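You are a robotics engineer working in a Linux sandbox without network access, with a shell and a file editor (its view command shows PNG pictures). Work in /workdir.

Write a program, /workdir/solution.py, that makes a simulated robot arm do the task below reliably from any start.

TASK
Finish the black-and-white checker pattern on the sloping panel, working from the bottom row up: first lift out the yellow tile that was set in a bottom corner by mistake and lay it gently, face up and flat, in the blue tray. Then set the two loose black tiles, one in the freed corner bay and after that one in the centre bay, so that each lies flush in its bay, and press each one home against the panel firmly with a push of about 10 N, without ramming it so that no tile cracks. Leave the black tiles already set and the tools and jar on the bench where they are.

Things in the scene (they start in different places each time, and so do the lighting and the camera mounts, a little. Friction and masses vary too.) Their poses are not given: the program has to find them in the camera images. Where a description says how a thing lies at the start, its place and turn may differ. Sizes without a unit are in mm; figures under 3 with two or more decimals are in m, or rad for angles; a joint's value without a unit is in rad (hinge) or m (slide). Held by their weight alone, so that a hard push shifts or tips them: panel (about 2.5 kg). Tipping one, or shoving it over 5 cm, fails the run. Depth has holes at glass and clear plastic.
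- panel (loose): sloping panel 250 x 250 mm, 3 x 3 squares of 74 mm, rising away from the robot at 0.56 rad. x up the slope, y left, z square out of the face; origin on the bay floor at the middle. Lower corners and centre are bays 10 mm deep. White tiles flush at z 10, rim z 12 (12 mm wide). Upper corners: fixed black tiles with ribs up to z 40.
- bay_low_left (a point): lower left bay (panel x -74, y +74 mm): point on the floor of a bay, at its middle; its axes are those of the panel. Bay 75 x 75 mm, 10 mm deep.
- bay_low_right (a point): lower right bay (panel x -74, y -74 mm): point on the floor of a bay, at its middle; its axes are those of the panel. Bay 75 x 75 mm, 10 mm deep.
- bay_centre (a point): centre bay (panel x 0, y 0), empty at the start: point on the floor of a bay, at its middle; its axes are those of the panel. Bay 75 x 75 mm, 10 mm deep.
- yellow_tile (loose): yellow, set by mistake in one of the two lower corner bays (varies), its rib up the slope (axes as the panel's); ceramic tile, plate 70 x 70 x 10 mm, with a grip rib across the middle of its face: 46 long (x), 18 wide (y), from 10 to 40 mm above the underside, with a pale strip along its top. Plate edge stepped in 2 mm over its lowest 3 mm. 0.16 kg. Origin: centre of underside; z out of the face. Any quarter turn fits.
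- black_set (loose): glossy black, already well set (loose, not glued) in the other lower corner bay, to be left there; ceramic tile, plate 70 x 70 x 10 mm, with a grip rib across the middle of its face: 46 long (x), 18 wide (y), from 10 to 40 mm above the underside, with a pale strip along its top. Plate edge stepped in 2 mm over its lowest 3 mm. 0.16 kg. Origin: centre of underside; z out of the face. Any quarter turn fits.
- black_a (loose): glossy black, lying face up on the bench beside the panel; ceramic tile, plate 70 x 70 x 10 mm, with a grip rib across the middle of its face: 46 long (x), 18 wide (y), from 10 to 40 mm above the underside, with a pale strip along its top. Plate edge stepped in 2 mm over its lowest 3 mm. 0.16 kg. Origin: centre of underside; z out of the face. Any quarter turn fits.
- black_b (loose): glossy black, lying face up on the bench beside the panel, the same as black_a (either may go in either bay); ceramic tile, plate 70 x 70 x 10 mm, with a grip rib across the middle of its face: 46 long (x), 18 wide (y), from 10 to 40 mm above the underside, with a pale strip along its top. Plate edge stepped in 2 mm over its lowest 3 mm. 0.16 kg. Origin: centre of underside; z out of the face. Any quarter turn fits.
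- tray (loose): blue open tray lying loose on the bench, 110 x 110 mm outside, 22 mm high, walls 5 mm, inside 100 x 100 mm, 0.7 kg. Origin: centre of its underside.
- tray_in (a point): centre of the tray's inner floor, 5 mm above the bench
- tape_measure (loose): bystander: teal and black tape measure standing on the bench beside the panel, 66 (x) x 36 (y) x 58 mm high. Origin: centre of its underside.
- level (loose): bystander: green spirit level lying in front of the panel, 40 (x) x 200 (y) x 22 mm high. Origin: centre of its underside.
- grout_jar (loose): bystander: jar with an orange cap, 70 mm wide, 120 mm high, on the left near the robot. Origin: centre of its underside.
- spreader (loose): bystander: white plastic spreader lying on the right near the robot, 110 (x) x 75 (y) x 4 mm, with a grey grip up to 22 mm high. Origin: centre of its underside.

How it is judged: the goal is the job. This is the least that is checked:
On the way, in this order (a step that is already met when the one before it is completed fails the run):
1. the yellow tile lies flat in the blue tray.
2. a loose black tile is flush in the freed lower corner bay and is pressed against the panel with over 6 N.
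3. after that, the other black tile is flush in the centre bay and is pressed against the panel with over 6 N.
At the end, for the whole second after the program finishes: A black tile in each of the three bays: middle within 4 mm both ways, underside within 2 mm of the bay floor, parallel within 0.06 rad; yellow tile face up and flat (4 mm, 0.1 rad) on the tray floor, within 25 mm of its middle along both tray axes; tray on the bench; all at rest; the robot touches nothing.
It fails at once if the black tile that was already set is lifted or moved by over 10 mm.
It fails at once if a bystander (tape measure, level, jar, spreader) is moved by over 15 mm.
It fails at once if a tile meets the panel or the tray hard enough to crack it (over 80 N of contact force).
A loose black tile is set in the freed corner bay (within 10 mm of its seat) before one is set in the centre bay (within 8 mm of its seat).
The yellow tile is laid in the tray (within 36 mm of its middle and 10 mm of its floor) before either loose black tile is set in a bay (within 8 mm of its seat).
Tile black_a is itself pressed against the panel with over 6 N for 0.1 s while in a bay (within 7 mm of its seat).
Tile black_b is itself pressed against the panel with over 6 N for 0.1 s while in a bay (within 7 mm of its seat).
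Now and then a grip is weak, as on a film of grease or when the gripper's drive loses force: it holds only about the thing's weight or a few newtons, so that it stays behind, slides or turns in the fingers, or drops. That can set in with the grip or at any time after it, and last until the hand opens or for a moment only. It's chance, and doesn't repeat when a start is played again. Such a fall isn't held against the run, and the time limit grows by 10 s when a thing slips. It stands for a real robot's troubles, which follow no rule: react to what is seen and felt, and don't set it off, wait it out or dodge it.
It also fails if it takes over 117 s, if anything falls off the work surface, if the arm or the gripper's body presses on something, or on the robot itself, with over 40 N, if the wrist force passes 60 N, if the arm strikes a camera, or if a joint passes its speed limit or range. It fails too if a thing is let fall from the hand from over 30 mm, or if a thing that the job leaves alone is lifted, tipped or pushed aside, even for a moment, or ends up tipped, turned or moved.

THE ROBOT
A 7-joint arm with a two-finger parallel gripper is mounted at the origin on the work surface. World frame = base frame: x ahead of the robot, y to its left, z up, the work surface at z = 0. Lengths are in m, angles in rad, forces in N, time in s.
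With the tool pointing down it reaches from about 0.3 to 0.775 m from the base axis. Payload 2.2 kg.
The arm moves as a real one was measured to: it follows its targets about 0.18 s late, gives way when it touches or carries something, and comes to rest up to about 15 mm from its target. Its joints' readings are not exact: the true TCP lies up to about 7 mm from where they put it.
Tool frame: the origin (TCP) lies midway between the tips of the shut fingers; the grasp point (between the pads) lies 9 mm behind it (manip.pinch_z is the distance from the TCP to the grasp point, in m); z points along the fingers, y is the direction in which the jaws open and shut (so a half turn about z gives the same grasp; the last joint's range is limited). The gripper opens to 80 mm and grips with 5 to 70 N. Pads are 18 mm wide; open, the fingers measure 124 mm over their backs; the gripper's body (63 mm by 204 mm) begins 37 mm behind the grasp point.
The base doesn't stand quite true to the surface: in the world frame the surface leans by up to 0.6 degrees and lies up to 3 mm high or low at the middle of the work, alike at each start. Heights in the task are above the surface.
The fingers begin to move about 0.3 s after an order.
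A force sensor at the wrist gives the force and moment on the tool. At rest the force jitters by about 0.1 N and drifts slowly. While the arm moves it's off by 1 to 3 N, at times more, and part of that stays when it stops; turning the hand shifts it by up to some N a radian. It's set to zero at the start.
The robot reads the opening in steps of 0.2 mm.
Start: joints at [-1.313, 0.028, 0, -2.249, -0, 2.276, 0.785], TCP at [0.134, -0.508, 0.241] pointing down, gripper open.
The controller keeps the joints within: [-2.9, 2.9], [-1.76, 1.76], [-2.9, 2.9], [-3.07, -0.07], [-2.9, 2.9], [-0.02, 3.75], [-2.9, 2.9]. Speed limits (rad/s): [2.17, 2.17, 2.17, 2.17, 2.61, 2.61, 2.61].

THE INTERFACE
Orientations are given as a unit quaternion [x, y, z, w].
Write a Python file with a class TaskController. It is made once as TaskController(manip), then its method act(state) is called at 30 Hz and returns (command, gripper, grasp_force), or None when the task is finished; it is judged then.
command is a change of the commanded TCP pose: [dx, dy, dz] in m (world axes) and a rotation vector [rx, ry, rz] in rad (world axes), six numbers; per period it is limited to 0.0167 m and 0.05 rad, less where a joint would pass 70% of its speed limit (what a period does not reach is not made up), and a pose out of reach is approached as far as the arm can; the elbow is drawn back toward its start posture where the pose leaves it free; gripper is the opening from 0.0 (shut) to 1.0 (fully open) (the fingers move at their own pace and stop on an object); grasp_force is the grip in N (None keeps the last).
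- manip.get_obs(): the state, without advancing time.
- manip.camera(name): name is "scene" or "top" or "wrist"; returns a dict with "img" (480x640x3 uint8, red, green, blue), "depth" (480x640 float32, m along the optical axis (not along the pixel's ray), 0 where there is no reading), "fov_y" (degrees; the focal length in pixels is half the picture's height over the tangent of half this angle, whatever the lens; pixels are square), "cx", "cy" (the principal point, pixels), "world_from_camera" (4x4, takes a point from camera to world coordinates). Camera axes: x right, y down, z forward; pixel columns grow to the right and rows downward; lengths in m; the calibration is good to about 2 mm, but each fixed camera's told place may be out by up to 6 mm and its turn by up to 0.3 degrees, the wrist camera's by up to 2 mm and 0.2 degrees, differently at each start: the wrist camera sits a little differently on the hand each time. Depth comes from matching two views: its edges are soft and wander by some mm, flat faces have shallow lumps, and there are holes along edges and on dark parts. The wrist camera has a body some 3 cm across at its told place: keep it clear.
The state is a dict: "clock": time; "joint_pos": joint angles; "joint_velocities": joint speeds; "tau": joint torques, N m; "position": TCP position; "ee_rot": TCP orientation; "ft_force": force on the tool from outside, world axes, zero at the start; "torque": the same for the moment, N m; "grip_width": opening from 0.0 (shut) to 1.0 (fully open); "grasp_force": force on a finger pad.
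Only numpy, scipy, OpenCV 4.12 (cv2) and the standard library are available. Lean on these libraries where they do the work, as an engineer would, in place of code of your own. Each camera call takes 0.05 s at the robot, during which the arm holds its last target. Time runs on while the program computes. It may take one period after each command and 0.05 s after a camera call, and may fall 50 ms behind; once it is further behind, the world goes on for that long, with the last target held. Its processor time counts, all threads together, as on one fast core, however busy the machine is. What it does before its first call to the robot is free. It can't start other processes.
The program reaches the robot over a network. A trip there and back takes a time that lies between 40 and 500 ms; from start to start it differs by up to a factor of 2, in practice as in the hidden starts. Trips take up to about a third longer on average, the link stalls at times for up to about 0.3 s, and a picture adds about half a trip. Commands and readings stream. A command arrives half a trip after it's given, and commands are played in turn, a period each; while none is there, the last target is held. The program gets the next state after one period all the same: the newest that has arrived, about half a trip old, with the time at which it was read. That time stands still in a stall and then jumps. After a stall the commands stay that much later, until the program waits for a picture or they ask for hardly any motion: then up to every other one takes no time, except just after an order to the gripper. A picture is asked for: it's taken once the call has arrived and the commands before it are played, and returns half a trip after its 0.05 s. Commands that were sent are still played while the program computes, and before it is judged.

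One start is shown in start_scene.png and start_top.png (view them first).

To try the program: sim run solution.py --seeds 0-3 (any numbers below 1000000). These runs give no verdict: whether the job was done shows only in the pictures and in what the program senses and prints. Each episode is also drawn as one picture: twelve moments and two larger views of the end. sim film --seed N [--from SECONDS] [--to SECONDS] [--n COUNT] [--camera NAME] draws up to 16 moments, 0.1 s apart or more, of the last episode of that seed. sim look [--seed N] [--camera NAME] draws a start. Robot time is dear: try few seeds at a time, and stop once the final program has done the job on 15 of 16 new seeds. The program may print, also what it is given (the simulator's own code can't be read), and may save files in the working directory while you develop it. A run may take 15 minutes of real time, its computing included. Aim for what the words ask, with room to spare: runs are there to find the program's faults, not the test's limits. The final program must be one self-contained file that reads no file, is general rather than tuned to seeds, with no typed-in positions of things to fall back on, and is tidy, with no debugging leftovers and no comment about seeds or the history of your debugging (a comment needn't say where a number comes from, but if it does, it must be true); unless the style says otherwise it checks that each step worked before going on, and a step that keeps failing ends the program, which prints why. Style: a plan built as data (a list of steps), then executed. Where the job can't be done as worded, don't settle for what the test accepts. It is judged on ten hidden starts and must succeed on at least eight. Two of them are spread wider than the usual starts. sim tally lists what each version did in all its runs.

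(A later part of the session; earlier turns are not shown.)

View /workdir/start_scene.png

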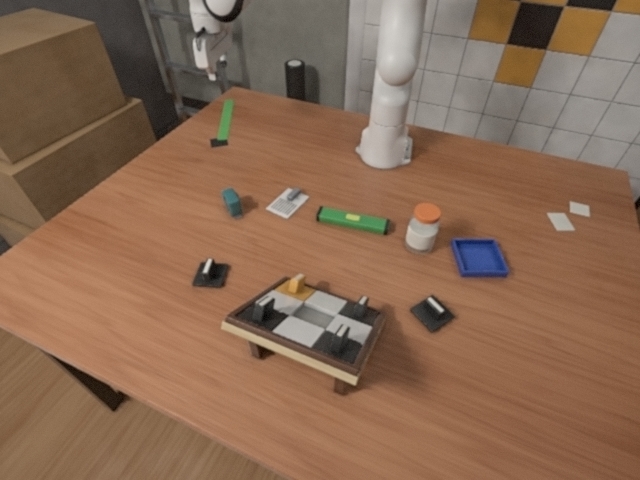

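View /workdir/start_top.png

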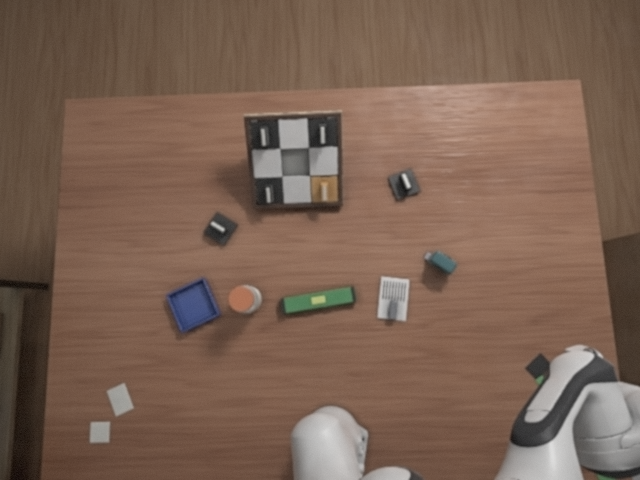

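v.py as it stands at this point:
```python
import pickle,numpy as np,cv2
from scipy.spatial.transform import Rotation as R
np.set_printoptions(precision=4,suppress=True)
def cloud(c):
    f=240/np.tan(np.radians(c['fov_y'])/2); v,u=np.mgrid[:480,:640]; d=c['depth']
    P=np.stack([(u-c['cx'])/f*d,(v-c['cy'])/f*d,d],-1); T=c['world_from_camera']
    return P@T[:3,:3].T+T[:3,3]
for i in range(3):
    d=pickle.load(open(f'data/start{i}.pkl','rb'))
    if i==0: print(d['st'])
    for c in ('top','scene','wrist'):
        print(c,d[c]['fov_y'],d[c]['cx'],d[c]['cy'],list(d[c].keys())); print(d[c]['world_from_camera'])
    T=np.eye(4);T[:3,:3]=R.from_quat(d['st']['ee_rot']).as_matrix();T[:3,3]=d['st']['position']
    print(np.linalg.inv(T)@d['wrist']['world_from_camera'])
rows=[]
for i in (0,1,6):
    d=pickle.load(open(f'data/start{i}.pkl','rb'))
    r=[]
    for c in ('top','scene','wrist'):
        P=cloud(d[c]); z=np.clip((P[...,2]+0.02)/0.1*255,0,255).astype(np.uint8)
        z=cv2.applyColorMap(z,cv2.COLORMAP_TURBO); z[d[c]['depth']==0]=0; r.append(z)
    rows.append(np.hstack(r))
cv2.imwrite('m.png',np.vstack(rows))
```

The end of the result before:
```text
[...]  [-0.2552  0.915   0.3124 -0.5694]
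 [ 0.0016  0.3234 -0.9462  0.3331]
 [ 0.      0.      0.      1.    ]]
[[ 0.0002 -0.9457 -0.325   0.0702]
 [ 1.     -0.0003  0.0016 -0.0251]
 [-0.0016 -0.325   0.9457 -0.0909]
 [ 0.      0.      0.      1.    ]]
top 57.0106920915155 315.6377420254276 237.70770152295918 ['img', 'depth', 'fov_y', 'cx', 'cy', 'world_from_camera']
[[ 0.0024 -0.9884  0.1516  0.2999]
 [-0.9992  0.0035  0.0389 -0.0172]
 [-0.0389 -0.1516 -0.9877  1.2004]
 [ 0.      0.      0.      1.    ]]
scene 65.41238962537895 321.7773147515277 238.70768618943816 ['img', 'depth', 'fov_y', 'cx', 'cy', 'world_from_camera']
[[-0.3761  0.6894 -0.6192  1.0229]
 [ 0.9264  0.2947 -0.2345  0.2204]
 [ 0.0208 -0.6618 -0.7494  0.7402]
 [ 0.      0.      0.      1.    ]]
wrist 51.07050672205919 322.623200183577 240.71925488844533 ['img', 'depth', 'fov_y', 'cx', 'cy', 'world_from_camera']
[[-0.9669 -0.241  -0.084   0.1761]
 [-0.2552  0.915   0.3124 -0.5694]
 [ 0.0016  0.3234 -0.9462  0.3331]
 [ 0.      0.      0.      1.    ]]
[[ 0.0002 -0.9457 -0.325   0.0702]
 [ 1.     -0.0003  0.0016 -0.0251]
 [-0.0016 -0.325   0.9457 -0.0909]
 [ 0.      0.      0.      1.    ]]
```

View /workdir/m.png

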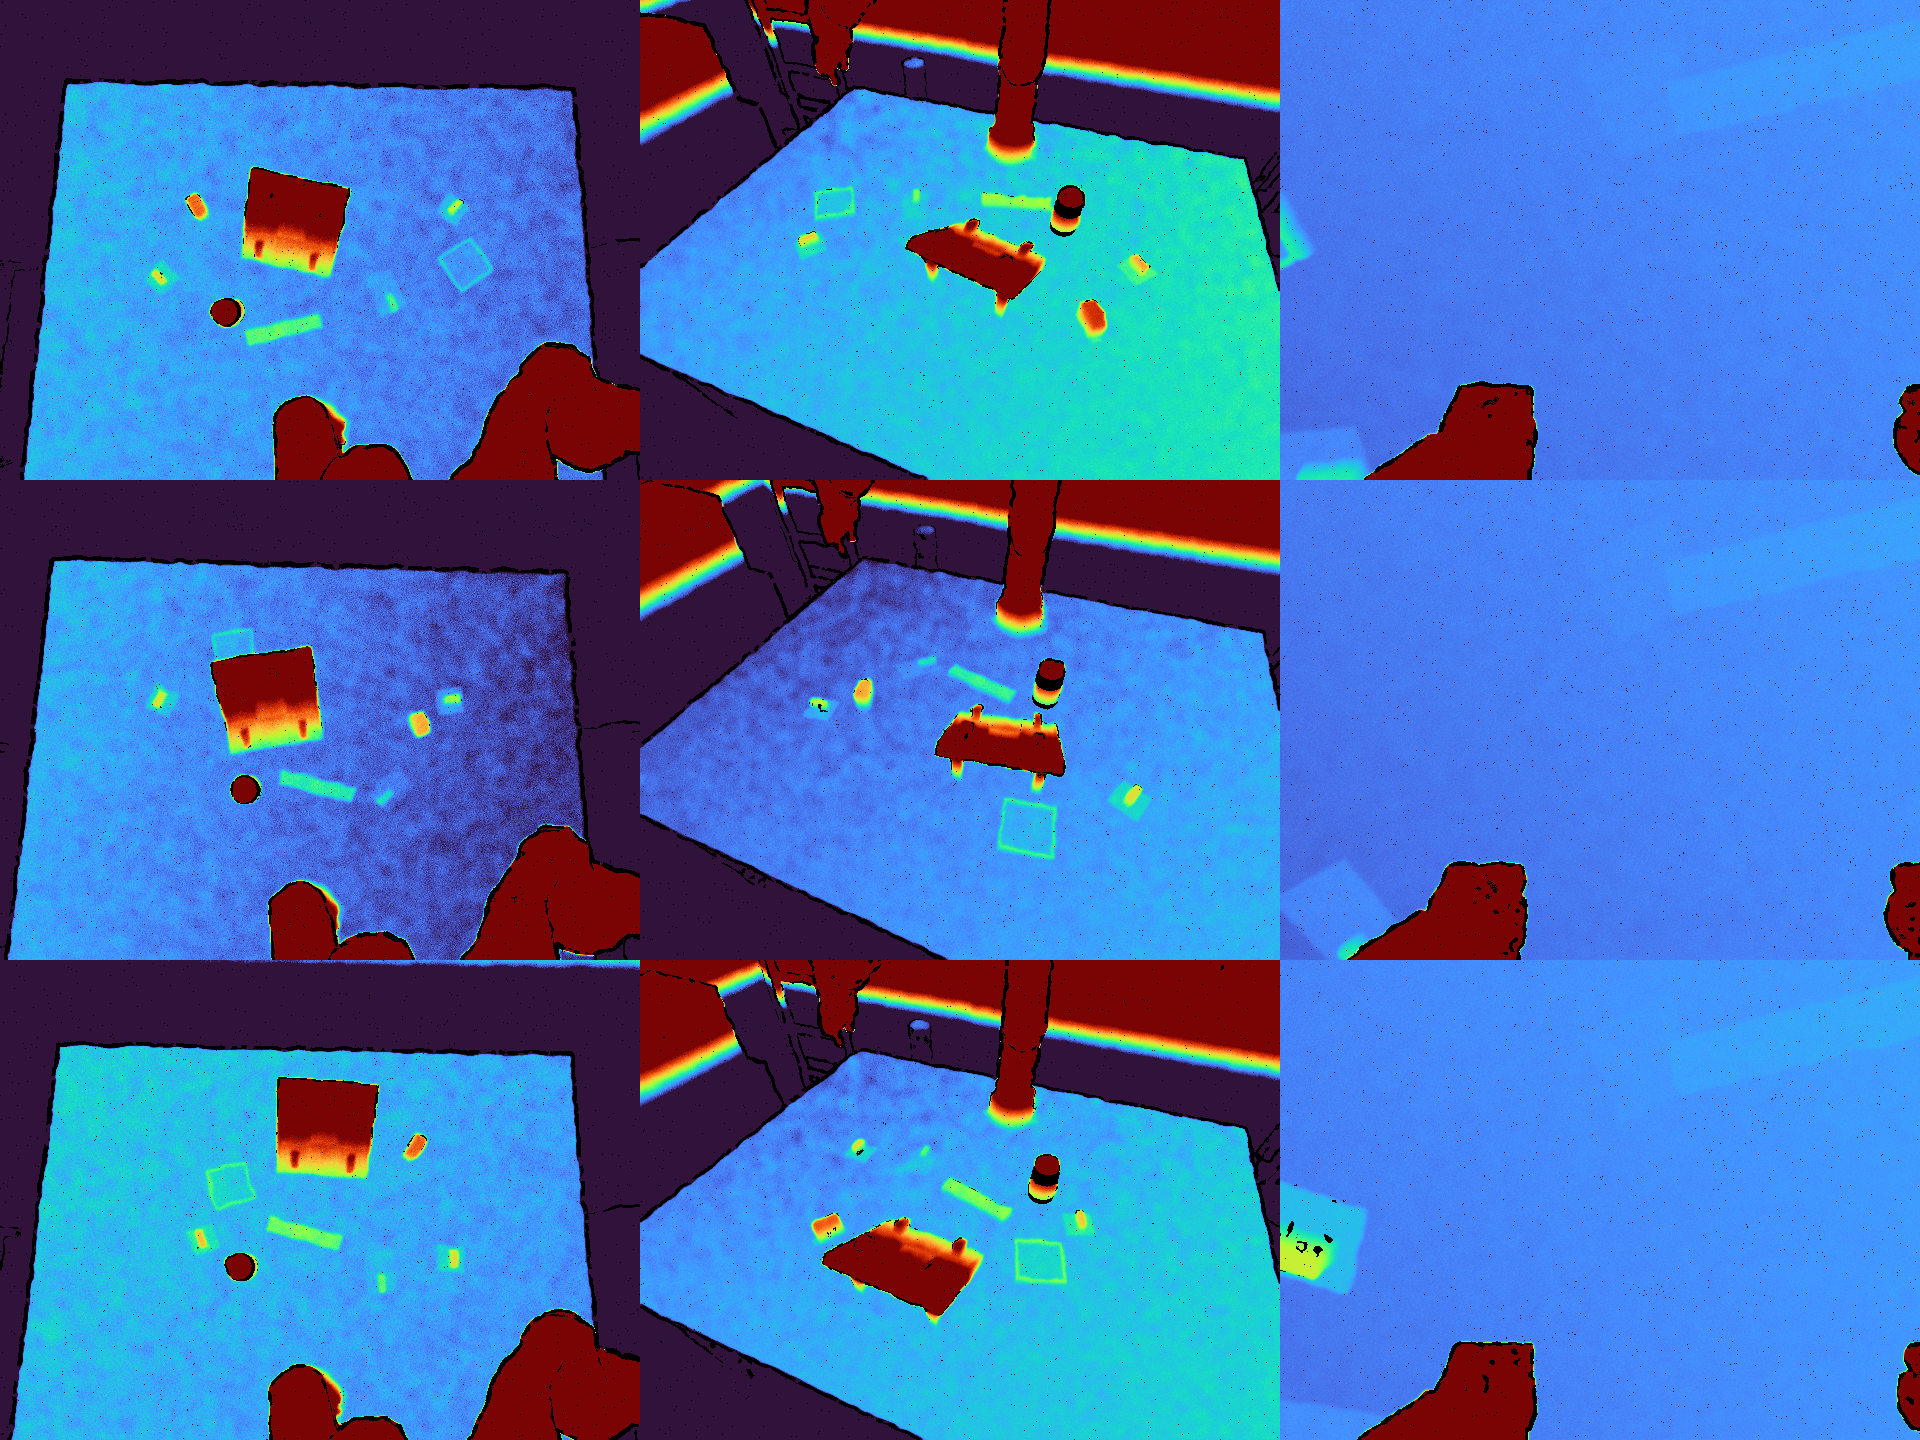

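```bash
cd /workdir; cat > common.py <<'E'
import pickle,numpy as np,cv2
from scipy.spatial.transform import Rotation as R
np.set_printoptions(precision=4,suppress=True,linewidth=160)
def cloud(c):
    f=240/np.tan(np.radians(c['fov_y'])/2); v,u=np.mgrid[:480,:640]; d=c['depth']
    P=np.stack([(u-c['cx'])/f*d,(v-c['cy'])/f*d,d],-1); T=c['world_from_camera']
    return P@T[:3,:3].T+T[:3,3]
def load(f): return pickle.load(open(f,'rb'))
E
cat > v.py <<'E'
from common import *
DH=[(0,.333,0),(0,0,-1),(0,.316,1),(.0825,0,1),(-.0825,.384,-1),(0,0,1),(.088,0,1)]
def fk(q):
    T=np.eye(4)
    for (a,d,al),t in zip(DH,q):
        ca,sa=np.cos(al*np.pi/2),np.sin(al*np.pi/2);c,s=np.cos(t),np.sin(t)
        T=T@np.array([[c,-s,0,a],[s*ca,c*ca,-sa,-sa*d],[s*sa,c*sa,ca,ca*d],[0,0,0,1]])
    return T
st=load('data/start0.pkl')['st']
T=np.eye(4);T[:3,:3]=R.from_quat(st['ee_rot']).as_matrix();T[:3,3]=st['position']
print(np.linalg.inv(fk(st['joint_pos']))@T)
im=[]
for i in range(12):
    d=load(f'data/start{i}.pkl')
    im.append(cv2.resize(d['top']['img'][70:370,120:520,::-1],None,fx=1.6,fy=1.6,interpolation=cv2.INTER_CUBIC))
    P=cloud(d['top']); m=(d['top']['depth']>0)&(P[...,0]>.2)&(P[...,0]<.9)&(abs(P[...,1])<.5)&(abs(P[...,2])<.015)
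    p=P[m];A=np.c_[p[:,:2],np.ones(len(p))];w=np.linalg.lstsq(A,p[:,2],rcond=None)[0]
    h=P[...,2]-P[...,:2]@w[:2]-w[2]
    mm=((h>.03)&(h<.25)&(P[...,0]>.25)&(d['top']['depth']>0)).astype(np.uint8)
    n,l,s,_=cv2.connectedComponentsWithStats(mm); k=1+s[1:,4].argmax(); q=P[l==k]; q[:,2]=h[l==k]
    a=np.linalg.lstsq(np.c_[q[:,:2],np.ones(len(q))],q[:,2],rcond=None)[0]
    print(i,w,np.std(p[:,2]-A@w).round(4),q.mean(0),np.arctan(np.hypot(*a[:2])).round(3),np.arctan2(a[1],a[0]).round(3),q[:,2].max().round(3))
cv2.imwrite('m.png',np.vstack([np.hstack(im[k:k+3]) for k in (0,3,6,9)]))
E
python v.py
```

View /workdir/m.png

```text
[[ 0.7071  0.7071 -0.     -0.    ]
 [-0.7071  0.7071 -0.     -0.    ]
 [ 0.      0.      1.      0.2192]
 [ 0.      0.      0.      1.    ]]
0 [-0.001   0.0071 -0.0007] 0.0034 [0.5214 0.0612 0.0948] 0.519 -0.196 0.163
1 [ 0.0017  0.0118 -0.0061] 0.0037 [0.5298 0.1156 0.0948] 0.516 0.199 0.165
2 [0.0024 0.009  0.0047] 0.0029 [0.7059 0.0631 0.0932] 0.519 -0.172 0.16
3 [0.0012 0.0037 0.0052] 0.003 [ 0.5805 -0.0276  0.0946] 0.525 0.052 0.164
4 [ 0.0014  0.0087 -0.0039] 0.0037 [ 0.7144 -0.0295  0.0935] 0.522 -0.172 0.162
5 [ 0.002   0.0087 -0.0035] 0.0036 [0.5081 0.1225 0.0952] 0.531 -0.082 0.162
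6 [0.0032 0.0055 0.0021] 0.003 [ 0.6811 -0.0269  0.0937] 0.515 -0.047 0.163
7 [ 0.0054  0.0077 -0.001 ] 0.0032 [0.6193 0.1128 0.0944] 0.517 -0.106 0.163
8 [0.0015 0.0059 0.0056] 0.0031 [ 0.5986 -0.0223  0.0949] 0.52 0.108 0.165
9 [ 0.0016  0.0061 -0.004 ] 0.0037 [ 0.6537 -0.0664  0.0946] 0.526 0.083 0.165
10 [-0.0015  0.0118 -0.0025] 0.0036 [ 0.5575 -0.0616  0.0944] 0.52 -0.152 0.165
11 [-0.      0.0083 -0.0023] 0.0036 [ 0.688  -0.0802  0.0934] 0.509 -0.203 0.164
```

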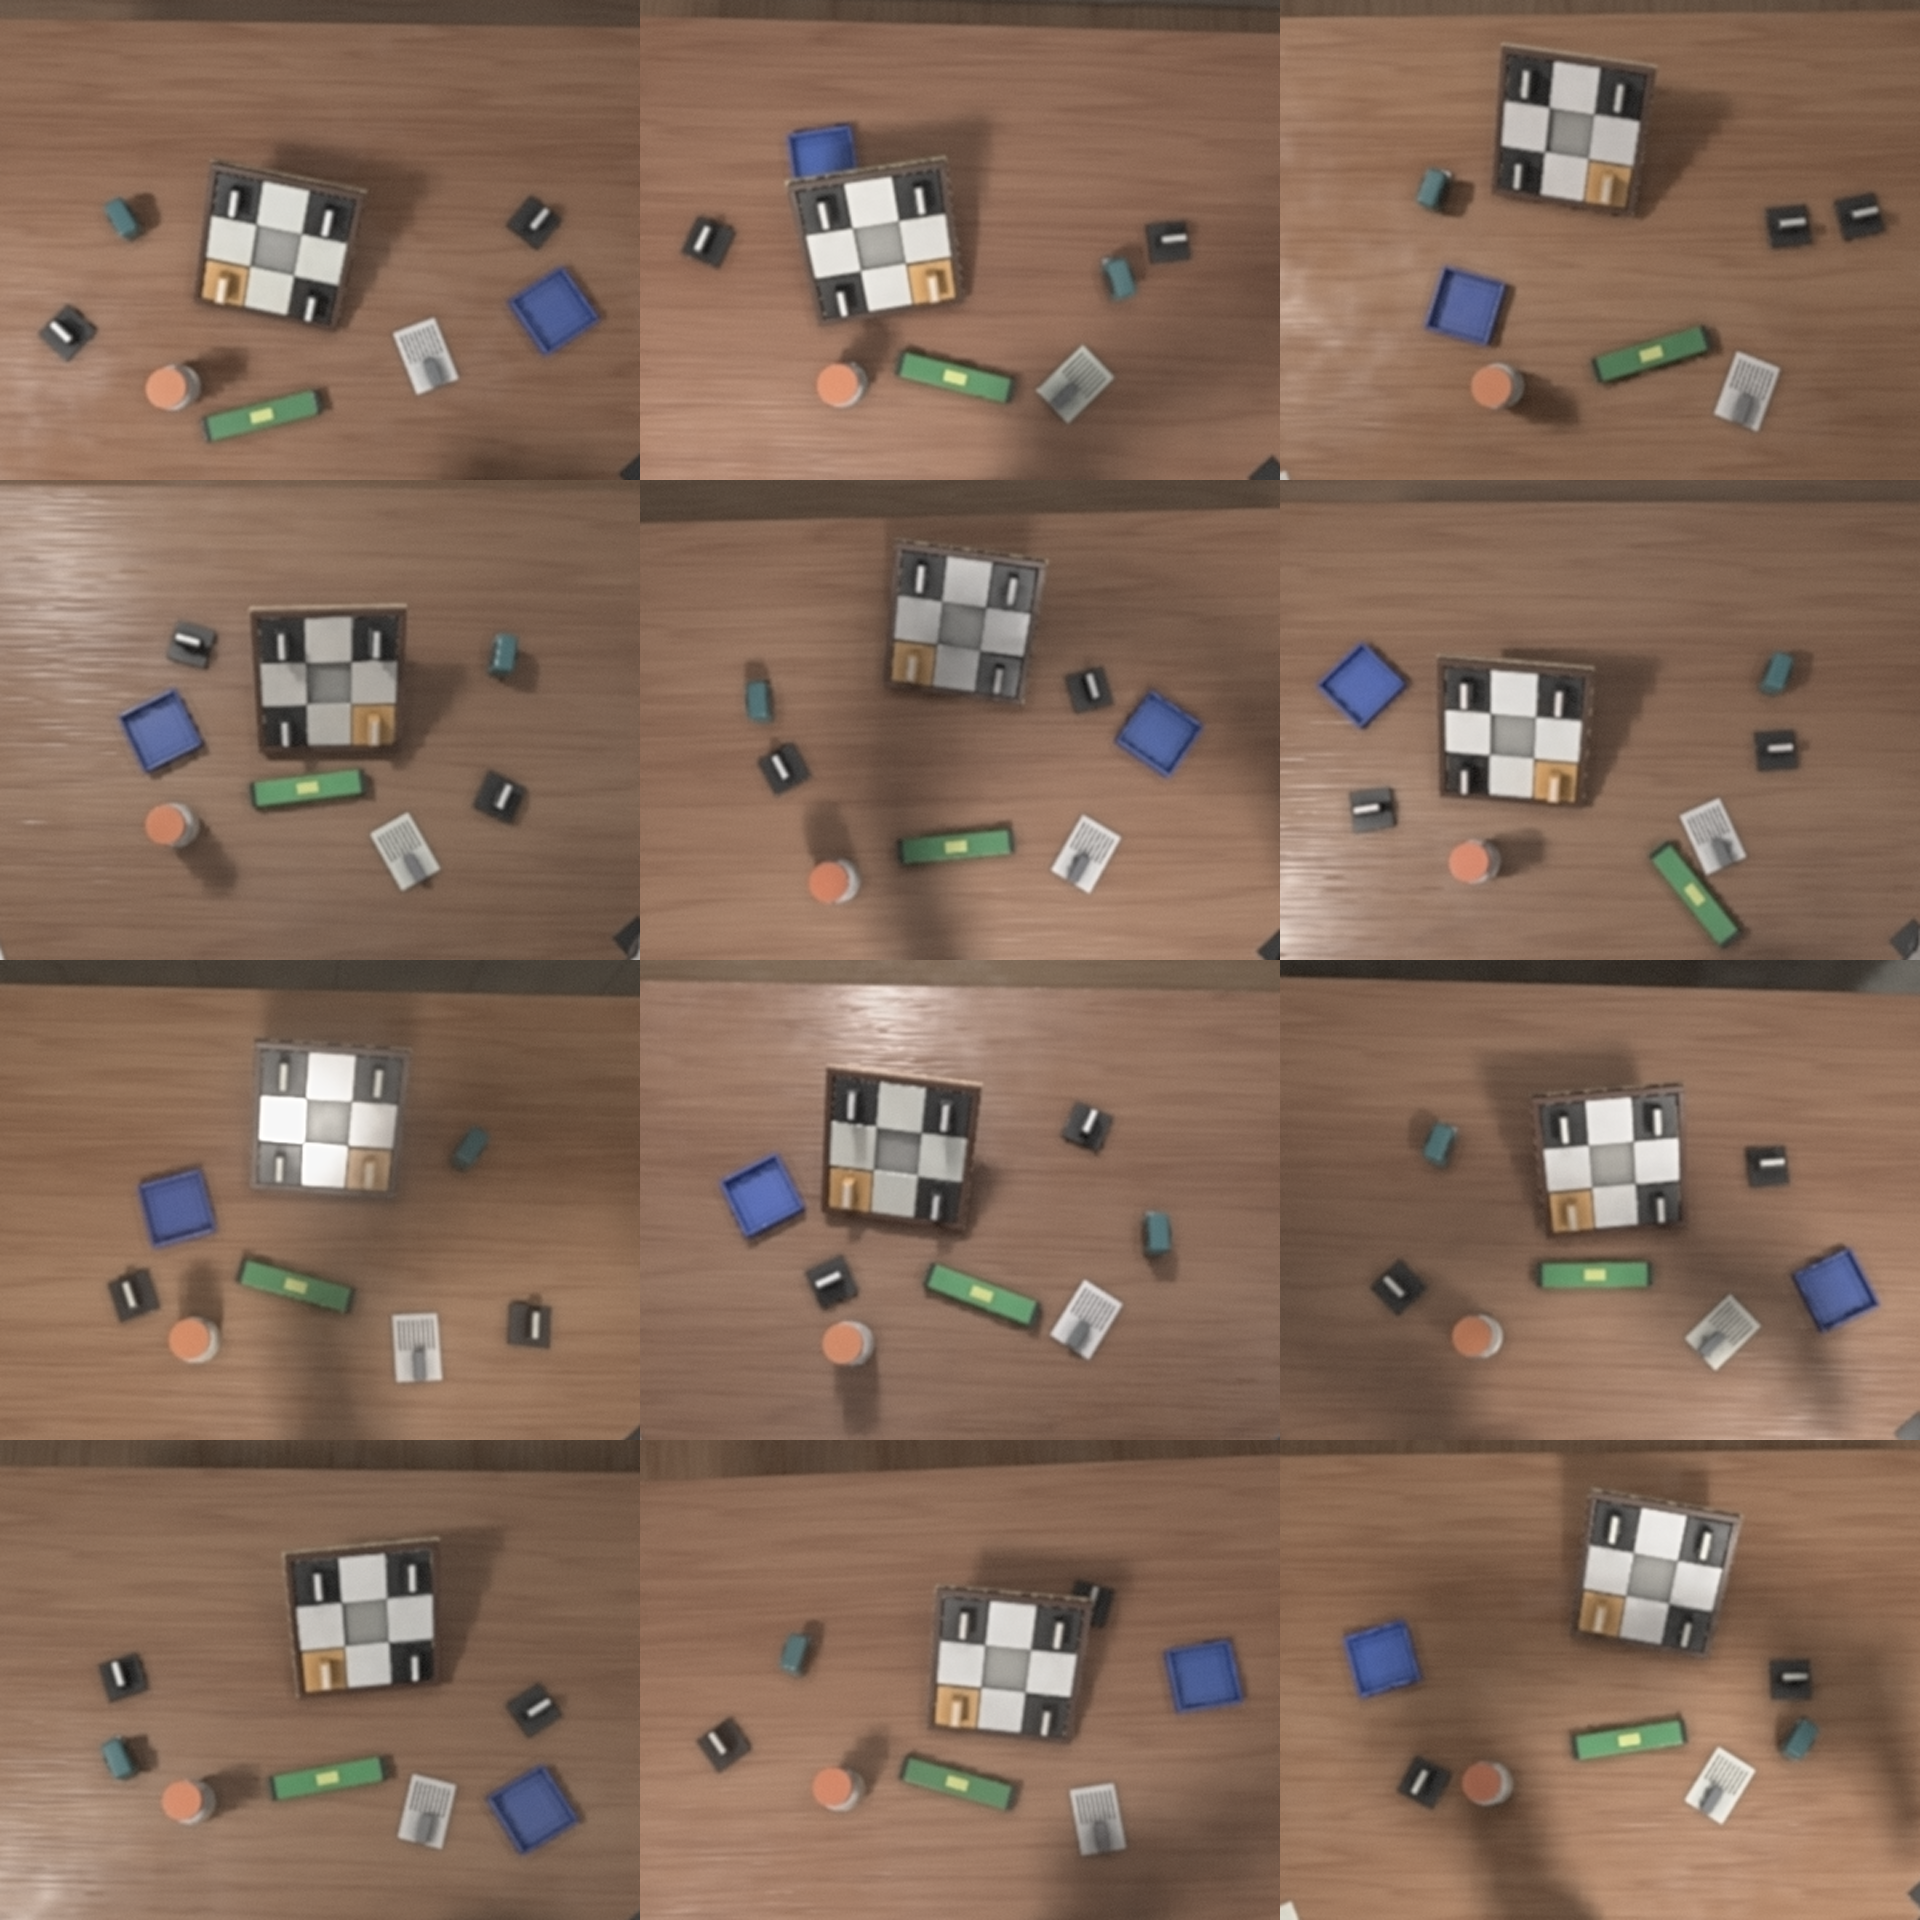

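```bash
cd /workdir; cat > probe1.py <<'E'
import pickle,numpy as np
from scipy.spatial.transform import Rotation as R
class TaskController:
    def __init__(s,m): s.m=m; s.g=None; s.log=[]; s.pics=[]; s.grip=1.; s.tag=''
    def act(s,st):
        s.st=st
        if s.g is None:
            s.p=st['position'].copy(); s.r=R.from_quat(st['ee_rot']); s.g=s.run()
        try: p,r=next(s.g)
        except StopIteration:
            pickle.dump((s.log,s.pics),open('/workdir/data/p1.pkl','wb')); return None
        c=np.r_[p-s.p,(r*s.r.inv()).as_rotvec()]; s.p,s.r=p.copy(),r
        s.log.append((st,p.copy(),r.as_quat(),s.tag))
        return c,s.grip,40.
    def mv(s,p,r,T):
        p0,r0=s.p.copy(),s.r; w=(r*r0.inv()).as_rotvec(); n=int(T*30)
        for i in range(1,n+1):
            u=i/n;u=u*u*(3-2*u); yield p0+(p-p0)*u,R.from_rotvec(w*u)*r0
    def wait(s,T):
        for i in range(int(T*30)): yield s.p,s.r
    def pic(s): s.pics.append((s.m.camera('wrist'),s.m.get_obs()))
    def run(s):
        Rp=R.from_euler('z',-.196)*R.from_euler('y',-.56); Rt=Rp*R.from_euler('x',np.pi)
        o=np.array([.5214,.0612,.0948])-Rp.apply([0,0,.012])
        P=lambda *a:o+Rp.apply(a)
        dn=lambda y:R.from_euler('z',y)*R.from_euler('x',np.pi)
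        s.tag='a'; yield from s.mv(np.array([.52,-.33,.13]),dn(-.8),2); yield from s.wait(1.5); s.pic()
        s.tag='b'; yield from s.mv(np.array([.55,-.35,.07]),dn(-.8),1); yield from s.wait(1.5); s.pic()
        yield from s.mv(np.array([.5,-.3,.2]),dn(-.5),1)
        s.tag='c'; yield from s.mv(P(-.05,0,.14),Rt,2); yield from s.wait(1.5); s.pic()
        s.tag='d'; yield from s.mv(P(-.074,.074,.08),Rt,1); yield from s.wait(1.5); s.pic()
        s.grip=0.
        s.tag='e'; yield from s.mv(P(-.074,0,.06),Rt,1); yield from s.wait(1.2); s.pic()
        for k,d in enumerate([(0,.002,0),(0,.002,0),(0,-.002,0),(0,-.002,0),(.002,0,0),(.002,0,0),(-.002,0,0),(-.002,0,0)]):
            s.tag='s%d'%k; yield from s.mv(s.p+Rp.apply(d),Rt,.1); yield from s.wait(.7)
        s.tag='f'; f0=s.st['ft_force'].copy(); n=Rp.apply([0,0,1])
        for i in range(200):
            if (s.st['ft_force']-f0)@n>8: break
            yield s.p-n*.015/30,Rt
        s.tag='g'; yield from s.wait(1.2)
        s.tag='h'; yield from s.mv(s.p+Rp.apply([0,.008,0]),Rt,1);yield from s.wait(.6)
        s.tag='i'; yield from s.mv(s.p+n*.04,Rt,1.5); yield from s.wait(.6)
E
sim run probe1.py --seeds 0
cat > v.py <<'E'
from common import *
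log,pics=load('data/p1.pkl')
Rp=R.from_euler('z',-.196)*R.from_euler('y',-.56)
for i,(st,p,q,tag) in enumerate(log):
    last=i+1==len(log) or log[i+1][3]!=tag
    if last or (i%6==0 and tag in 'acfghi'):
        print(tag,i,'%.2f'%st['clock'],'pos',(Rp.inv().apply(st['position'])*1e3).round(1),'err',(Rp.inv().apply(st['position']-p)*1e3).round(1),'rot',((R.from_quat(st['ee_rot'])*R.from_quat(q).inv()).as_rotvec()).round(3),'F',Rp.inv().apply(st['ft_force']).round(1),st['torque'].round(2), '%.2f'%st['grip_width'],'*' if last else '')
im=[p[0]['img'][...,::-1] for p in pics];im.append(im[0]*0)
cv2.imwrite('m.png',np.vstack([np.hstack(im[k:k+3]) for k in (0,3)]))
E
python v.py
```

View /workdir/m.png

```text
seed 0: ran (33.86 s)
  peaks (forces smoothed over 0.04 s; joint_speed as a share of its limit): {'wrist_N': 18.6, 'joint_speed': 0.63}
seed 0 drawn, picture: /workdir/pics/film_13_0.png
1 run
a 0 0.00 pos [ 323.7 -472.2   82.8] err [-0.2 -0.2  0.2] rot [-0. -0. -0.] F [0. 0. 0.] [-0. -0. -0.] 1.00 
a 6 0.11 pos [ 323.7 -472.2   82.8] err [-8.7 -9.4 10.5] rot [-0.    -0.    -0.019] F [0.1 0.  0.1] [-0.   -0.01 -0.  ] 1.00 
a 12 0.27 pos [ 323.8 -472.1   82.7] err [-27.9 -30.1  33.4] rot [-0.    -0.    -0.062] F [-0.2 -0.4  0.1] [-0.01  0.03 -0.01] 1.00 
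a 18 0.51 pos [ 333.5 -465.2   75.6] err [-45.3 -52.3  58.8] rot [ 0.002  0.    -0.096] F [-1.  -0.2  0.7] [-0.04  0.07 -0.  ] 1.00 
a 24 0.71 pos [ 352.  -446.3   56.9] err [-59.  -68.1  78.6] rot [ 0.008  0.002 -0.124] F [-1.6 -1.   1.7] [-0.04  0.11  0.  ] 1.00 
a 30 0.91 pos [ 379.8 -416.8   25.1] err [-65.7 -75.7  88.1] rot [ 0.009  0.001 -0.142] F [-1.6 -1.   0.2] [-0.04  0.08  0.01] 1.00 
a 36 1.09 pos [ 408.4 -384.4   -9. ] err [-71.1 -80.   94.8] rot [ 0.011 -0.003 -0.157] F [-1.3 -0.5  1. ] [-0.05  0.06  0.  ] 1.00 
a 42 1.29 pos [ 437.7 -343.5  -48.4] err [-72.6 -72.3  92.3] rot [ 0.011 -0.004 -0.152] F [-2.5 -1.   1.4] [-0.02  0.09  0.01] 1.00 
a 48 1.52 pos [ 472.1 -298.9  -91.2] err [-63.  -54.4  79.1] rot [ 0.008 -0.002 -0.121] F [-1.8  0.7  1. ] [0.   0.07 0.02] 1.00 
a 54 1.70 pos [ 499.8 -268.1 -123.7] err [-51.3 -40.7  65.7] rot [ 0.008 -0.001 -0.093] F [-2.2 -0.4  1.3] [0.01 0.06 0.01] 1.00 
a 60 1.91 pos [ 526.2 -239.9 -156.3] err [-29.5 -17.4  38.7] rot [ 0.009 -0.003 -0.045] F [-1.8 -0.6  1. ] [0.01 0.05 0.02] 1.00 
a 66 2.11 pos [ 544.2 -220.8 -179.6] err [-11.4   1.6  15.3] rot [ 0.011 -0.009 -0.007] F [-2.3  0.   1.2] [0.03 0.03 0.02] 1.00 
a 72 2.31 pos [ 551.8 -214.8 -190.5] err [-3.8  7.6  4.4] rot [ 0.011 -0.012  0.007] F [-2.5 -0.   1.6] [0.02 0.06 0.03] 1.00 
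a 78 2.52 pos [ 552.6 -218.2 -191.5] err [-3.   4.2  3.5] rot [ 0.005 -0.01   0.004] F [-2.8 -1.   1.4] [-0.03  0.11  0.02] 1.00 
a 84 2.71 pos [ 552.7 -219.7 -191.4] err [-2.9  2.8  3.5] rot [-0.    -0.008  0.004] F [-2.8 -0.7  1.4] [-0.    0.1   0.01] 1.00 
a 90 2.91 pos [ 552.6 -219.9 -191.7] err [-3.1  2.5  3.2] rot [-0.005 -0.005  0.005] F [-2.5 -0.9  1.4] [0.01 0.1  0.01] 1.00 
a 96 3.11 pos [ 552.4 -220.4 -191.9] err [-3.3  2.   3. ] rot [-0.009 -0.002  0.006] F [-2.4 -0.2  1.1] [0.01 0.08 0.02] 1.00 
a 102 3.31 pos [ 552.2 -221.  -192. ] err [-3.4  1.4  2.9] rot [-0.012  0.001  0.006] F [-2.6 -0.8  1.3] [0.02 0.1  0.02] 1.00 
a 104 3.38 pos [ 552.2 -221.1 -192. ] err [-3.5  1.3  2.9] rot [-0.013  0.001  0.006] F [-2.8 -0.9  1.5] [0.01 0.1  0.02] 1.00 *
b 209 7.60 pos [ 576.1 -218.6 -188.4] err [  4.8 -21.7 -66.4] rot [-0.021  0.003 -0.14 ] F [-3.5 -1.1  1.4] [0.   0.09 0.02] 1.00 *
c 210 7.62 pos [ 577.2 -217.1 -182.9] err [  6.1 -20.5 -60.8] rot [-0.021  0.003 -0.13 ] F [-4.3 -1.3  1.4] [0.02 0.11 0.02] 1.00 
c 216 7.84 pos [ 582.9 -205.5 -141.4] err [ 17.2 -22.1 -21.8] rot [-0.017  0.025 -0.066] F [-3.1 -1.1  3. ] [0.04 0.16 0.03] 1.00 
c 222 8.04 pos [ 580.9 -200.3 -125.4] err [ 27.4 -46.6 -11.2] rot [-0.001  0.068 -0.062] F [-3.5 -1.7  2.6] [-0.02  0.14  0.03] 1.00 
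c 228 8.24 pos [ 572.7 -189.1 -125.6] err [ 36.5 -77.3 -19. ] rot [ 0.026  0.124 -0.081] F [-3.6 -2.8  2.5] [-0.09  0.19  0.03] 1.00 
c 234 8.43 pos [ 564.5 -163.6 -126.3] err [  48.8 -101.6  -28.7] rot [ 0.046  0.163 -0.094] F [-3.5 -3.1  2.3] [-0.06  0.21  0.02] 1.00 
c 240 8.63 pos [ 551.  -119.8 -121.5] err [  57.3 -111.1  -33.5] rot [ 0.057  0.181 -0.086] F [-4.1 -4.   0.8] [-0.03  0.31  0.02] 1.00 
c 246 8.83 pos [ 532.   -67.9 -113.1] err [  60.  -111.9  -34.8] rot [ 0.06   0.188 -0.072] F [-5.1 -2.8  1.2] [0.   0.43 0.02] 1.00 
c 252 9.03 pos [ 509.8  -13.5 -103.5] err [  57.4 -105.1  -33.8] rot [ 0.062  0.184 -0.067] F [-4.3 -3.3  2.1] [0.03 0.56 0.01] 1.00 
c 258 9.22 pos [486.6  40.2 -92.7] err [ 50.  -89.7 -29.9] rot [ 0.062  0.165 -0.06 ] F [-6.  -4.5  0.4] [ 0.02  0.7  -0.01] 1.00 
c 264 9.43 pos [462.6  98.6 -79.4] err [ 36.2 -55.9 -21.2] rot [ 0.056  0.122 -0.03 ] F [-5.2 -2.   1.5] [0.12 0.82 0.03] 1.00 
c 270 9.63 pos [444.9 138.3 -69.1] err [ 21.4 -23.3 -12.1] rot [ 0.051  0.075 -0.006] F [-4.6 -3.3  0.3] [0.08 0.9  0.02] 1.00 
c 276 9.84 pos [431.3 160.1 -63.3] err [ 7.7 -1.5 -6.3] rot [0.034 0.045 0.012] F [-5.3 -2.9  0.7] [0.09 0.94 0.  ] 1.00 
c 282 10.04 pos [425.  167.5 -61.4] err [ 1.4  5.9 -4.3] rot [0.02  0.033 0.018] F [-6.1 -2.9  0.2] [0.11 0.98 0.01] 1.00 
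c 288 10.24 pos [424.7 166.  -61.5] err [ 1.1  4.4 -4.5] rot [0.015 0.031 0.014] F [-5.4 -3.3  0.2] [ 0.09  0.95 -0.02] 1.00 
c 294 10.44 pos [425.1 165.  -61.8] err [ 1.5  3.5 -4.7] rot [0.015 0.031 0.012] F [-5.3 -3.3  0.2] [ 0.08  0.95 -0.02] 1.00 
c 300 10.63 pos [425.1 165.1 -61.8] err [ 1.5  3.5 -4.8] rot [0.015 0.031 0.012] F [-5.1 -3.5  0.1] [ 0.09  0.95 -0.01] 1.00 
c 306 10.83 pos [425.  165.1 -61.8] err [ 1.5  3.5 -4.8] rot [0.015 0.031 0.012] F [-5.2 -3.4  0.1] [ 0.09  0.94 -0.02] 1.00 
c 312 11.03 pos [425.  165.1 -61.8] err [ 1.5  3.5 -4.8] rot [0.015 0.031 0.012] F [-5.2 -3.4  0.2] [ 0.09  0.95 -0.02] 1.00 
c 314 11.10 pos [425.  165.1 -61.8] err [ 1.5  3.5 -4.8] rot [0.015 0.031 0.012] F [-5.2 -3.5  0.1] [ 0.09  0.95 -0.02] 1.00 *
d 389 13.94 pos [ 392.8  234.3 -113.6] err [-6.8 -1.3  3.4] rot [0.018 0.033 0.   ] F [-5.5 -3.4  0.2] [ 0.1   0.95 -0.02] 1.00 *
e 455 16.50 pos [ 403.2  163.7 -134.7] err [3.6 2.1 2.3] rot [ 0.016  0.01  -0.022] F [-5.4 -2.8 -0.2] [ 0.14  0.97 -0.01] 0.01 *
s0 479 17.65 pos [ 402.6  164.3 -134.7] err [3.1 0.8 2.3] rot [ 0.016  0.011 -0.021] F [-5.4 -3.7 -0.4] [ 0.12  0.99 -0.02] 0.01 *
s1 503 18.38 pos [ 402.   165.  -134.8] err [ 2.5 -0.6  2.2] rot [ 0.016  0.012 -0.019] F [-5.4 -3.4 -0.3] [ 0.12  0.98 -0.03] 0.01 *
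s2 527 19.24 pos [ 401.9  165.1 -134.8] err [2.3 1.5 2.2] rot [ 0.016  0.012 -0.018] F [-5.3 -3.5 -0.3] [ 0.12  0.98 -0.03] 0.01 *
s3 551 20.03 pos [ 401.7  164.6 -135. ] err [2.2 3.1 2. ] rot [ 0.014  0.012 -0.017] F [-5.1 -3.4 -0.2] [ 0.12  0.98 -0.02] 0.01 *
s4 575 20.84 pos [ 401.7  163.9 -135.2] err [0.1 2.3 1.8] rot [ 0.014  0.013 -0.017] F [-4.9 -3.3 -0.4] [ 0.13  0.96 -0.02] 0.01 *
s5 599 21.63 pos [ 401.6  163.1 -135.4] err [-2.   1.5  1.6] rot [ 0.013  0.015 -0.017] F [-5.3 -3.  -0.4] [ 0.14  0.97 -0.02] 0.01 *
s6 623 22.44 pos [ 401.6  163.2 -135.4] err [0.  1.7 1.6] rot [ 0.013  0.014 -0.016] F [-5.2 -2.8 -0.3] [ 0.14  0.97 -0.01] 0.01 *
s7 647 23.23 pos [ 401.8  163.6 -135.2] err [2.2 2.  1.8] rot [ 0.014  0.013 -0.015] F [-5.1 -3.2 -0. ] [ 0.14  0.97 -0.01] 0.01 *
f 648 23.28 pos [ 401.8  163.6 -135.2] err [2.2 2.  2.3] rot [ 0.014  0.013 -0.015] F [-5.2 -3.2 -0.1] [ 0.13  0.97 -0.02] 0.01 
f 654 23.47 pos [ 401.8  163.6 -135.2] err [2.2 2.  5.3] rot [ 0.014  0.013 -0.015] F [-5.2 -3.2 -0.2] [ 0.13  0.97 -0.01] 0.01 
f 660 23.66 pos [ 401.8  163.6 -135.2] err [2.2 2.  8.3] rot [ 0.014  0.013 -0.015] F [-5.3 -3.2 -0.1] [ 0.12  0.97 -0.01] 0.01 
f 666 23.88 pos [ 401.3  162.5 -136.2] err [ 1.7  1.  10.3] rot [ 0.013  0.012 -0.013] F [-5.  -3.3  0.2] [ 0.12  0.97 -0.02] 0.01 
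f 672 24.06 pos [ 399.7  161.2 -138. ] err [ 0.1 -0.4 11.5] rot [ 0.013  0.014 -0.013] F [-5.6 -3.3 -0.8] [ 0.12  0.99 -0.03] 0.01 
f 678 24.06 pos [ 399.7  161.2 -138. ] err [ 0.1 -0.4 14.5] rot [ 0.013  0.014 -0.013] F [-5.6 -3.3 -0.8] [ 0.12  0.99 -0.03] 0.01 
f 684 24.48 pos [ 396.6  158.8 -141.3] err [-2.9 -2.8 14.2] rot [ 0.012  0.017 -0.011] F [-5.4 -3.6 -0. ] [ 0.11  0.97 -0.03] 0.01 
f 690 24.68 pos [ 396.6  159.2 -142.6] err [-2.9 -2.4 15.9] rot [ 0.012  0.017 -0.01 ] F [-5.6 -3.   0.5] [ 0.14  0.98 -0.01] 0.01 
f 696 24.88 pos [ 397.   159.  -145.1] err [-2.6 -2.6 16.4] rot [ 0.01   0.016 -0.008] F [-5.5 -3.2  0.2] [ 0.13  0.98 -0.02] 0.01 
f 702 25.06 pos [ 397.2  158.7 -147.5] err [-2.3 -2.8 17. ] rot [ 0.008  0.016 -0.006] F [-5.3 -3.5 -0.2] [ 0.12  0.98 -0.02] 0.01 
f 708 25.27 pos [ 397.4  158.6 -150.5] err [-2.1 -3.  17. ] rot [ 0.007  0.016 -0.005] F [-5.3 -3.6  0.1] [ 0.13  0.98 -0.02] 0.01 
f 714 25.46 pos [ 397.5  158.5 -153. ] err [-2.  -3.  17.5] rot [ 0.006  0.015 -0.005] F [-5.6 -3.3 -0.1] [ 0.12  0.97 -0.01] 0.01 
f 720 25.68 pos [ 397.7  158.5 -156.1] err [-1.9 -3.1 17.4] rot [ 0.005  0.015 -0.005] F [-5.3 -3.4  0.1] [ 0.13  0.97 -0.02] 0.01 
f 726 25.84 pos [ 397.8  158.5 -158.5] err [-1.8 -3.1 18. ] rot [ 0.004  0.015 -0.005] F [-5.3 -3.4  0.2] [ 0.13  0.98 -0.02] 0.01 
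f 732 26.07 pos [ 397.9  158.4 -161.7] err [-1.7 -3.2 17.8] rot [ 0.004  0.015 -0.005] F [-5.  -3.5  0.5] [ 0.14  0.97 -0.02] 0.01 
f 738 26.27 pos [ 398.   158.4 -164.5] err [-1.6 -3.2 18. ] rot [ 0.003  0.014 -0.006] F [-5.6 -3.6 -0.2] [ 0.12  0.99 -0.02] 0.01 
f 744 26.48 pos [ 398.1  158.3 -167.6] err [-1.5 -3.2 17.9] rot [ 0.002  0.014 -0.006] F [-5.3 -3.7  0.1] [ 0.13  0.99 -0.02] 0.01 
f 750 26.67 pos [ 398.2  158.3 -170.2] err [-1.4 -3.3 18.3] rot [ 0.001  0.014 -0.005] F [-5.5 -3.3 -0.1] [ 0.13  0.99 -0.03] 0.01 
f 756 26.88 pos [ 398.2  158.3 -173.2] err [-1.3 -3.3 18.3] rot [ 0.001  0.014 -0.005] F [-5.6 -3.8 -0.1] [ 0.13  0.99 -0.03] 0.01 
f 762 26.92 pos [ 398.2  158.3 -173.8] err [-1.3 -3.3 20.7] rot [ 0.001  0.014 -0.005] F [-5.5 -3.5 -0.2] [ 0.12  0.98 -0.03] 0.01 
f 768 27.27 pos [ 398.3  158.2 -178.9] err [-1.3 -3.3 18.6] rot [-0.     0.014 -0.005] F [-5.2 -3.2 -0.4] [ 0.13  0.97 -0.03] 0.01 
f 772 27.41 pos [ 398.3  158.2 -180.9] err [-1.2 -3.3 18.6] rot [-0.001  0.015 -0.005] F [-5.1 -3.4 -0.1] [ 0.14  0.97 -0.02] 0.01 *
g 774 27.47 pos [ 398.4  158.3 -181.2] err [-1.1 -3.3 18.3] rot [ 0.     0.014 -0.004] F [-8.6 -5.9 10.3] [-0.13  1.83 -0.24] 0.01 
g 780 27.66 pos [ 398.4  158.3 -181.3] err [-1.2 -3.3 18.2] rot [ 0.005  0.012 -0.004] F [-8.7 -6.5 14.9] [-0.25  1.84 -0.31] 0.01 
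g 786 27.88 pos [ 398.4  158.3 -181.5] err [-1.2 -3.3 18. ] rot [ 0.012  0.01  -0.004] F [-8.4 -6.8 17.4] [-0.28  1.74 -0.29] 0.01 
g 792 28.08 pos [ 398.5  158.4 -181.6] err [-1.1 -3.2 17.9] rot [ 0.017  0.008 -0.004] F [-7.7 -6.4 16.9] [-0.24  1.6  -0.24] 0.01 
g 798 28.27 pos [ 398.5  158.4 -181.6] err [-1.1 -3.2 17.9] rot [ 0.017  0.008 -0.004] F [-7.9 -6.3 16.8] [-0.25  1.59 -0.24] 0.01 
g 804 28.42 pos [ 398.5  158.4 -181.6] err [-1.1 -3.2 17.9] rot [ 0.017  0.008 -0.004] F [-7.8 -6.3 17.2] [-0.25  1.59 -0.23] 0.01 
g 808 28.42 pos [ 398.5  158.4 -181.6] err [-1.1 -3.2 17.9] rot [ 0.017  0.008 -0.004] F [-7.8 -6.3 17.2] [-0.25  1.59 -0.23] 0.01 *
h 810 28.65 pos [ 398.5  158.4 -181.6] err [-1.1 -3.3 17.9] rot [ 0.017  0.008 -0.004] F [-7.6 -6.5 16.9] [-0.26  1.58 -0.24] 0.01 
h 816 28.88 pos [ 398.5  158.4 -181.6] err [-1.1 -4.6 17.9] rot [ 0.017  0.008 -0.004] F [-7.6 -6.5 17. ] [-0.25  1.58 -0.24] 0.01 
h 822 29.07 pos [ 398.5  158.4 -181.6] err [-1.1 -6.8 17.9] rot [ 0.017  0.008 -0.004] F [-7.5 -6.5 17. ] [-0.27  1.57 -0.25] 0.01 
h 828 29.27 pos [ 398.5  158.4 -181.6] err [-1.1 -9.1 17.9] rot [ 0.017  0.008 -0.004] F [-7.3 -6.9 17.3] [-0.35  1.53 -0.29] 0.01 
h 834 29.48 pos [ 398.4  158.4 -181.6] err [ -1.1 -10.8  17.9] rot [ 0.017  0.008 -0.004] F [-6.9 -7.3 17.8] [-0.46  1.46 -0.35] 0.01 
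h 840 29.68 pos [ 398.4  158.4 -181.6] err [ -1.1 -11.1  17.9] rot [ 0.017  0.008 -0.004] F [-6.6 -7.7 17.8] [-0.54  1.38 -0.38] 0.01 
h 846 29.87 pos [ 398.4  158.4 -181.6] err [ -1.1 -11.1  17.9] rot [ 0.017  0.008 -0.004] F [-6.4 -8.  18.1] [-0.59  1.35 -0.42] 0.01 
h 852 30.07 pos [ 398.4  158.4 -181.6] err [ -1.2 -11.1  17.9] rot [ 0.017  0.008 -0.004] F [-6.4 -8.  18. ] [-0.59  1.35 -0.42] 0.01 
h 856 30.15 pos [ 398.4  158.5 -181.6] err [ -1.2 -11.1  17.9] rot [ 0.017  0.008 -0.004] F [-6.4 -8.1 18.1] [-0.59  1.35 -0.42] 0.01 *
i 858 30.15 pos [ 398.4  158.5 -181.6] err [ -1.2 -11.1  17.6] rot [ 0.017  0.008 -0.004] F [-6.4 -8.1 18.1] [-0.59  1.35 -0.42] 0.01 
i 864 30.45 pos [ 398.4  158.4 -181.6] err [ -1.2 -11.1  14.5] rot [ 0.017  0.008 -0.004] F [-6.4 -8.  18. ] [-0.59  1.35 -0.42] 0.01 
i 870 30.68 pos [ 398.4  158.4 -181.6] err [ -1.2 -11.1   8.7] rot [ 0.017  0.008 -0.004] F [-6.3 -8.  18. ] [-0.6   1.35 -0.42] 0.01 
i 876 30.88 pos [ 398.4  158.5 -181.6] err [ -1.2 -11.1   1.2] rot [ 0.017  0.008 -0.004] F [-6.2 -8.2 18. ] [-0.64  1.34 -0.46] 0.01 
i 882 31.07 pos [ 398.5  158.6 -181.5] err [ -1.1 -11.   -6.7] rot [ 0.017  0.008 -0.004] F [-7.1 -9.1 12.8] [-0.75  1.52 -0.55] 0.01 
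i 888 31.27 pos [ 398.1  159.8 -181.1] err [ -1.4  -9.7 -13.5] rot [ 0.01   0.01  -0.001] F [-5.3 -3.3 -1. ] [ 0.09  0.97 -0.04] 0.01 
i 894 31.48 pos [ 398.1  166.1 -178.6] err [ -1.5  -3.5 -16.5] rot [0.002 0.008 0.01 ] F [-5.5 -3.4 -0. ] [ 0.12  1.01 -0.02] 0.01 
i 900 31.68 pos [ 402.8  169.  -174.5] err [  3.2  -0.6 -14.9] rot [-0.004  0.     0.012] F [-5.2 -3.1 -0.6] [ 0.13  0.98 -0.02] 0.01 
i 906 31.82 pos [ 404.6  169.7 -171. ] err [  5.    0.1 -11.5] rot [-0.005 -0.002  0.01 ] F [-4.8 -3.3 -0.3] [ 0.12  0.99 -0.02] 0.01 
i 912 32.06 pos [ 404.4  170.  -165.8] err [ 4.8  0.4 -6.3] rot [-0.002 -0.002  0.005] F [-5.3 -3.1  0.2] [ 0.13  1.   -0.02] 0.01 
i 918 32.27 pos [ 403.8  169.9 -164.4] err [ 4.2  0.3 -4.9] rot [-0.    -0.002  0.004] F [-5.4 -3.5 -0.1] [ 0.12  1.   -0.03] 0.01 
i 919 32.30 pos [ 403.7  169.8 -164.4] err [ 4.2  0.3 -4.8] rot [ 0.    -0.001  0.004] F [-5.1 -3.4 -0.3] [ 0.13  1.   -0.02] 0.01 *
```

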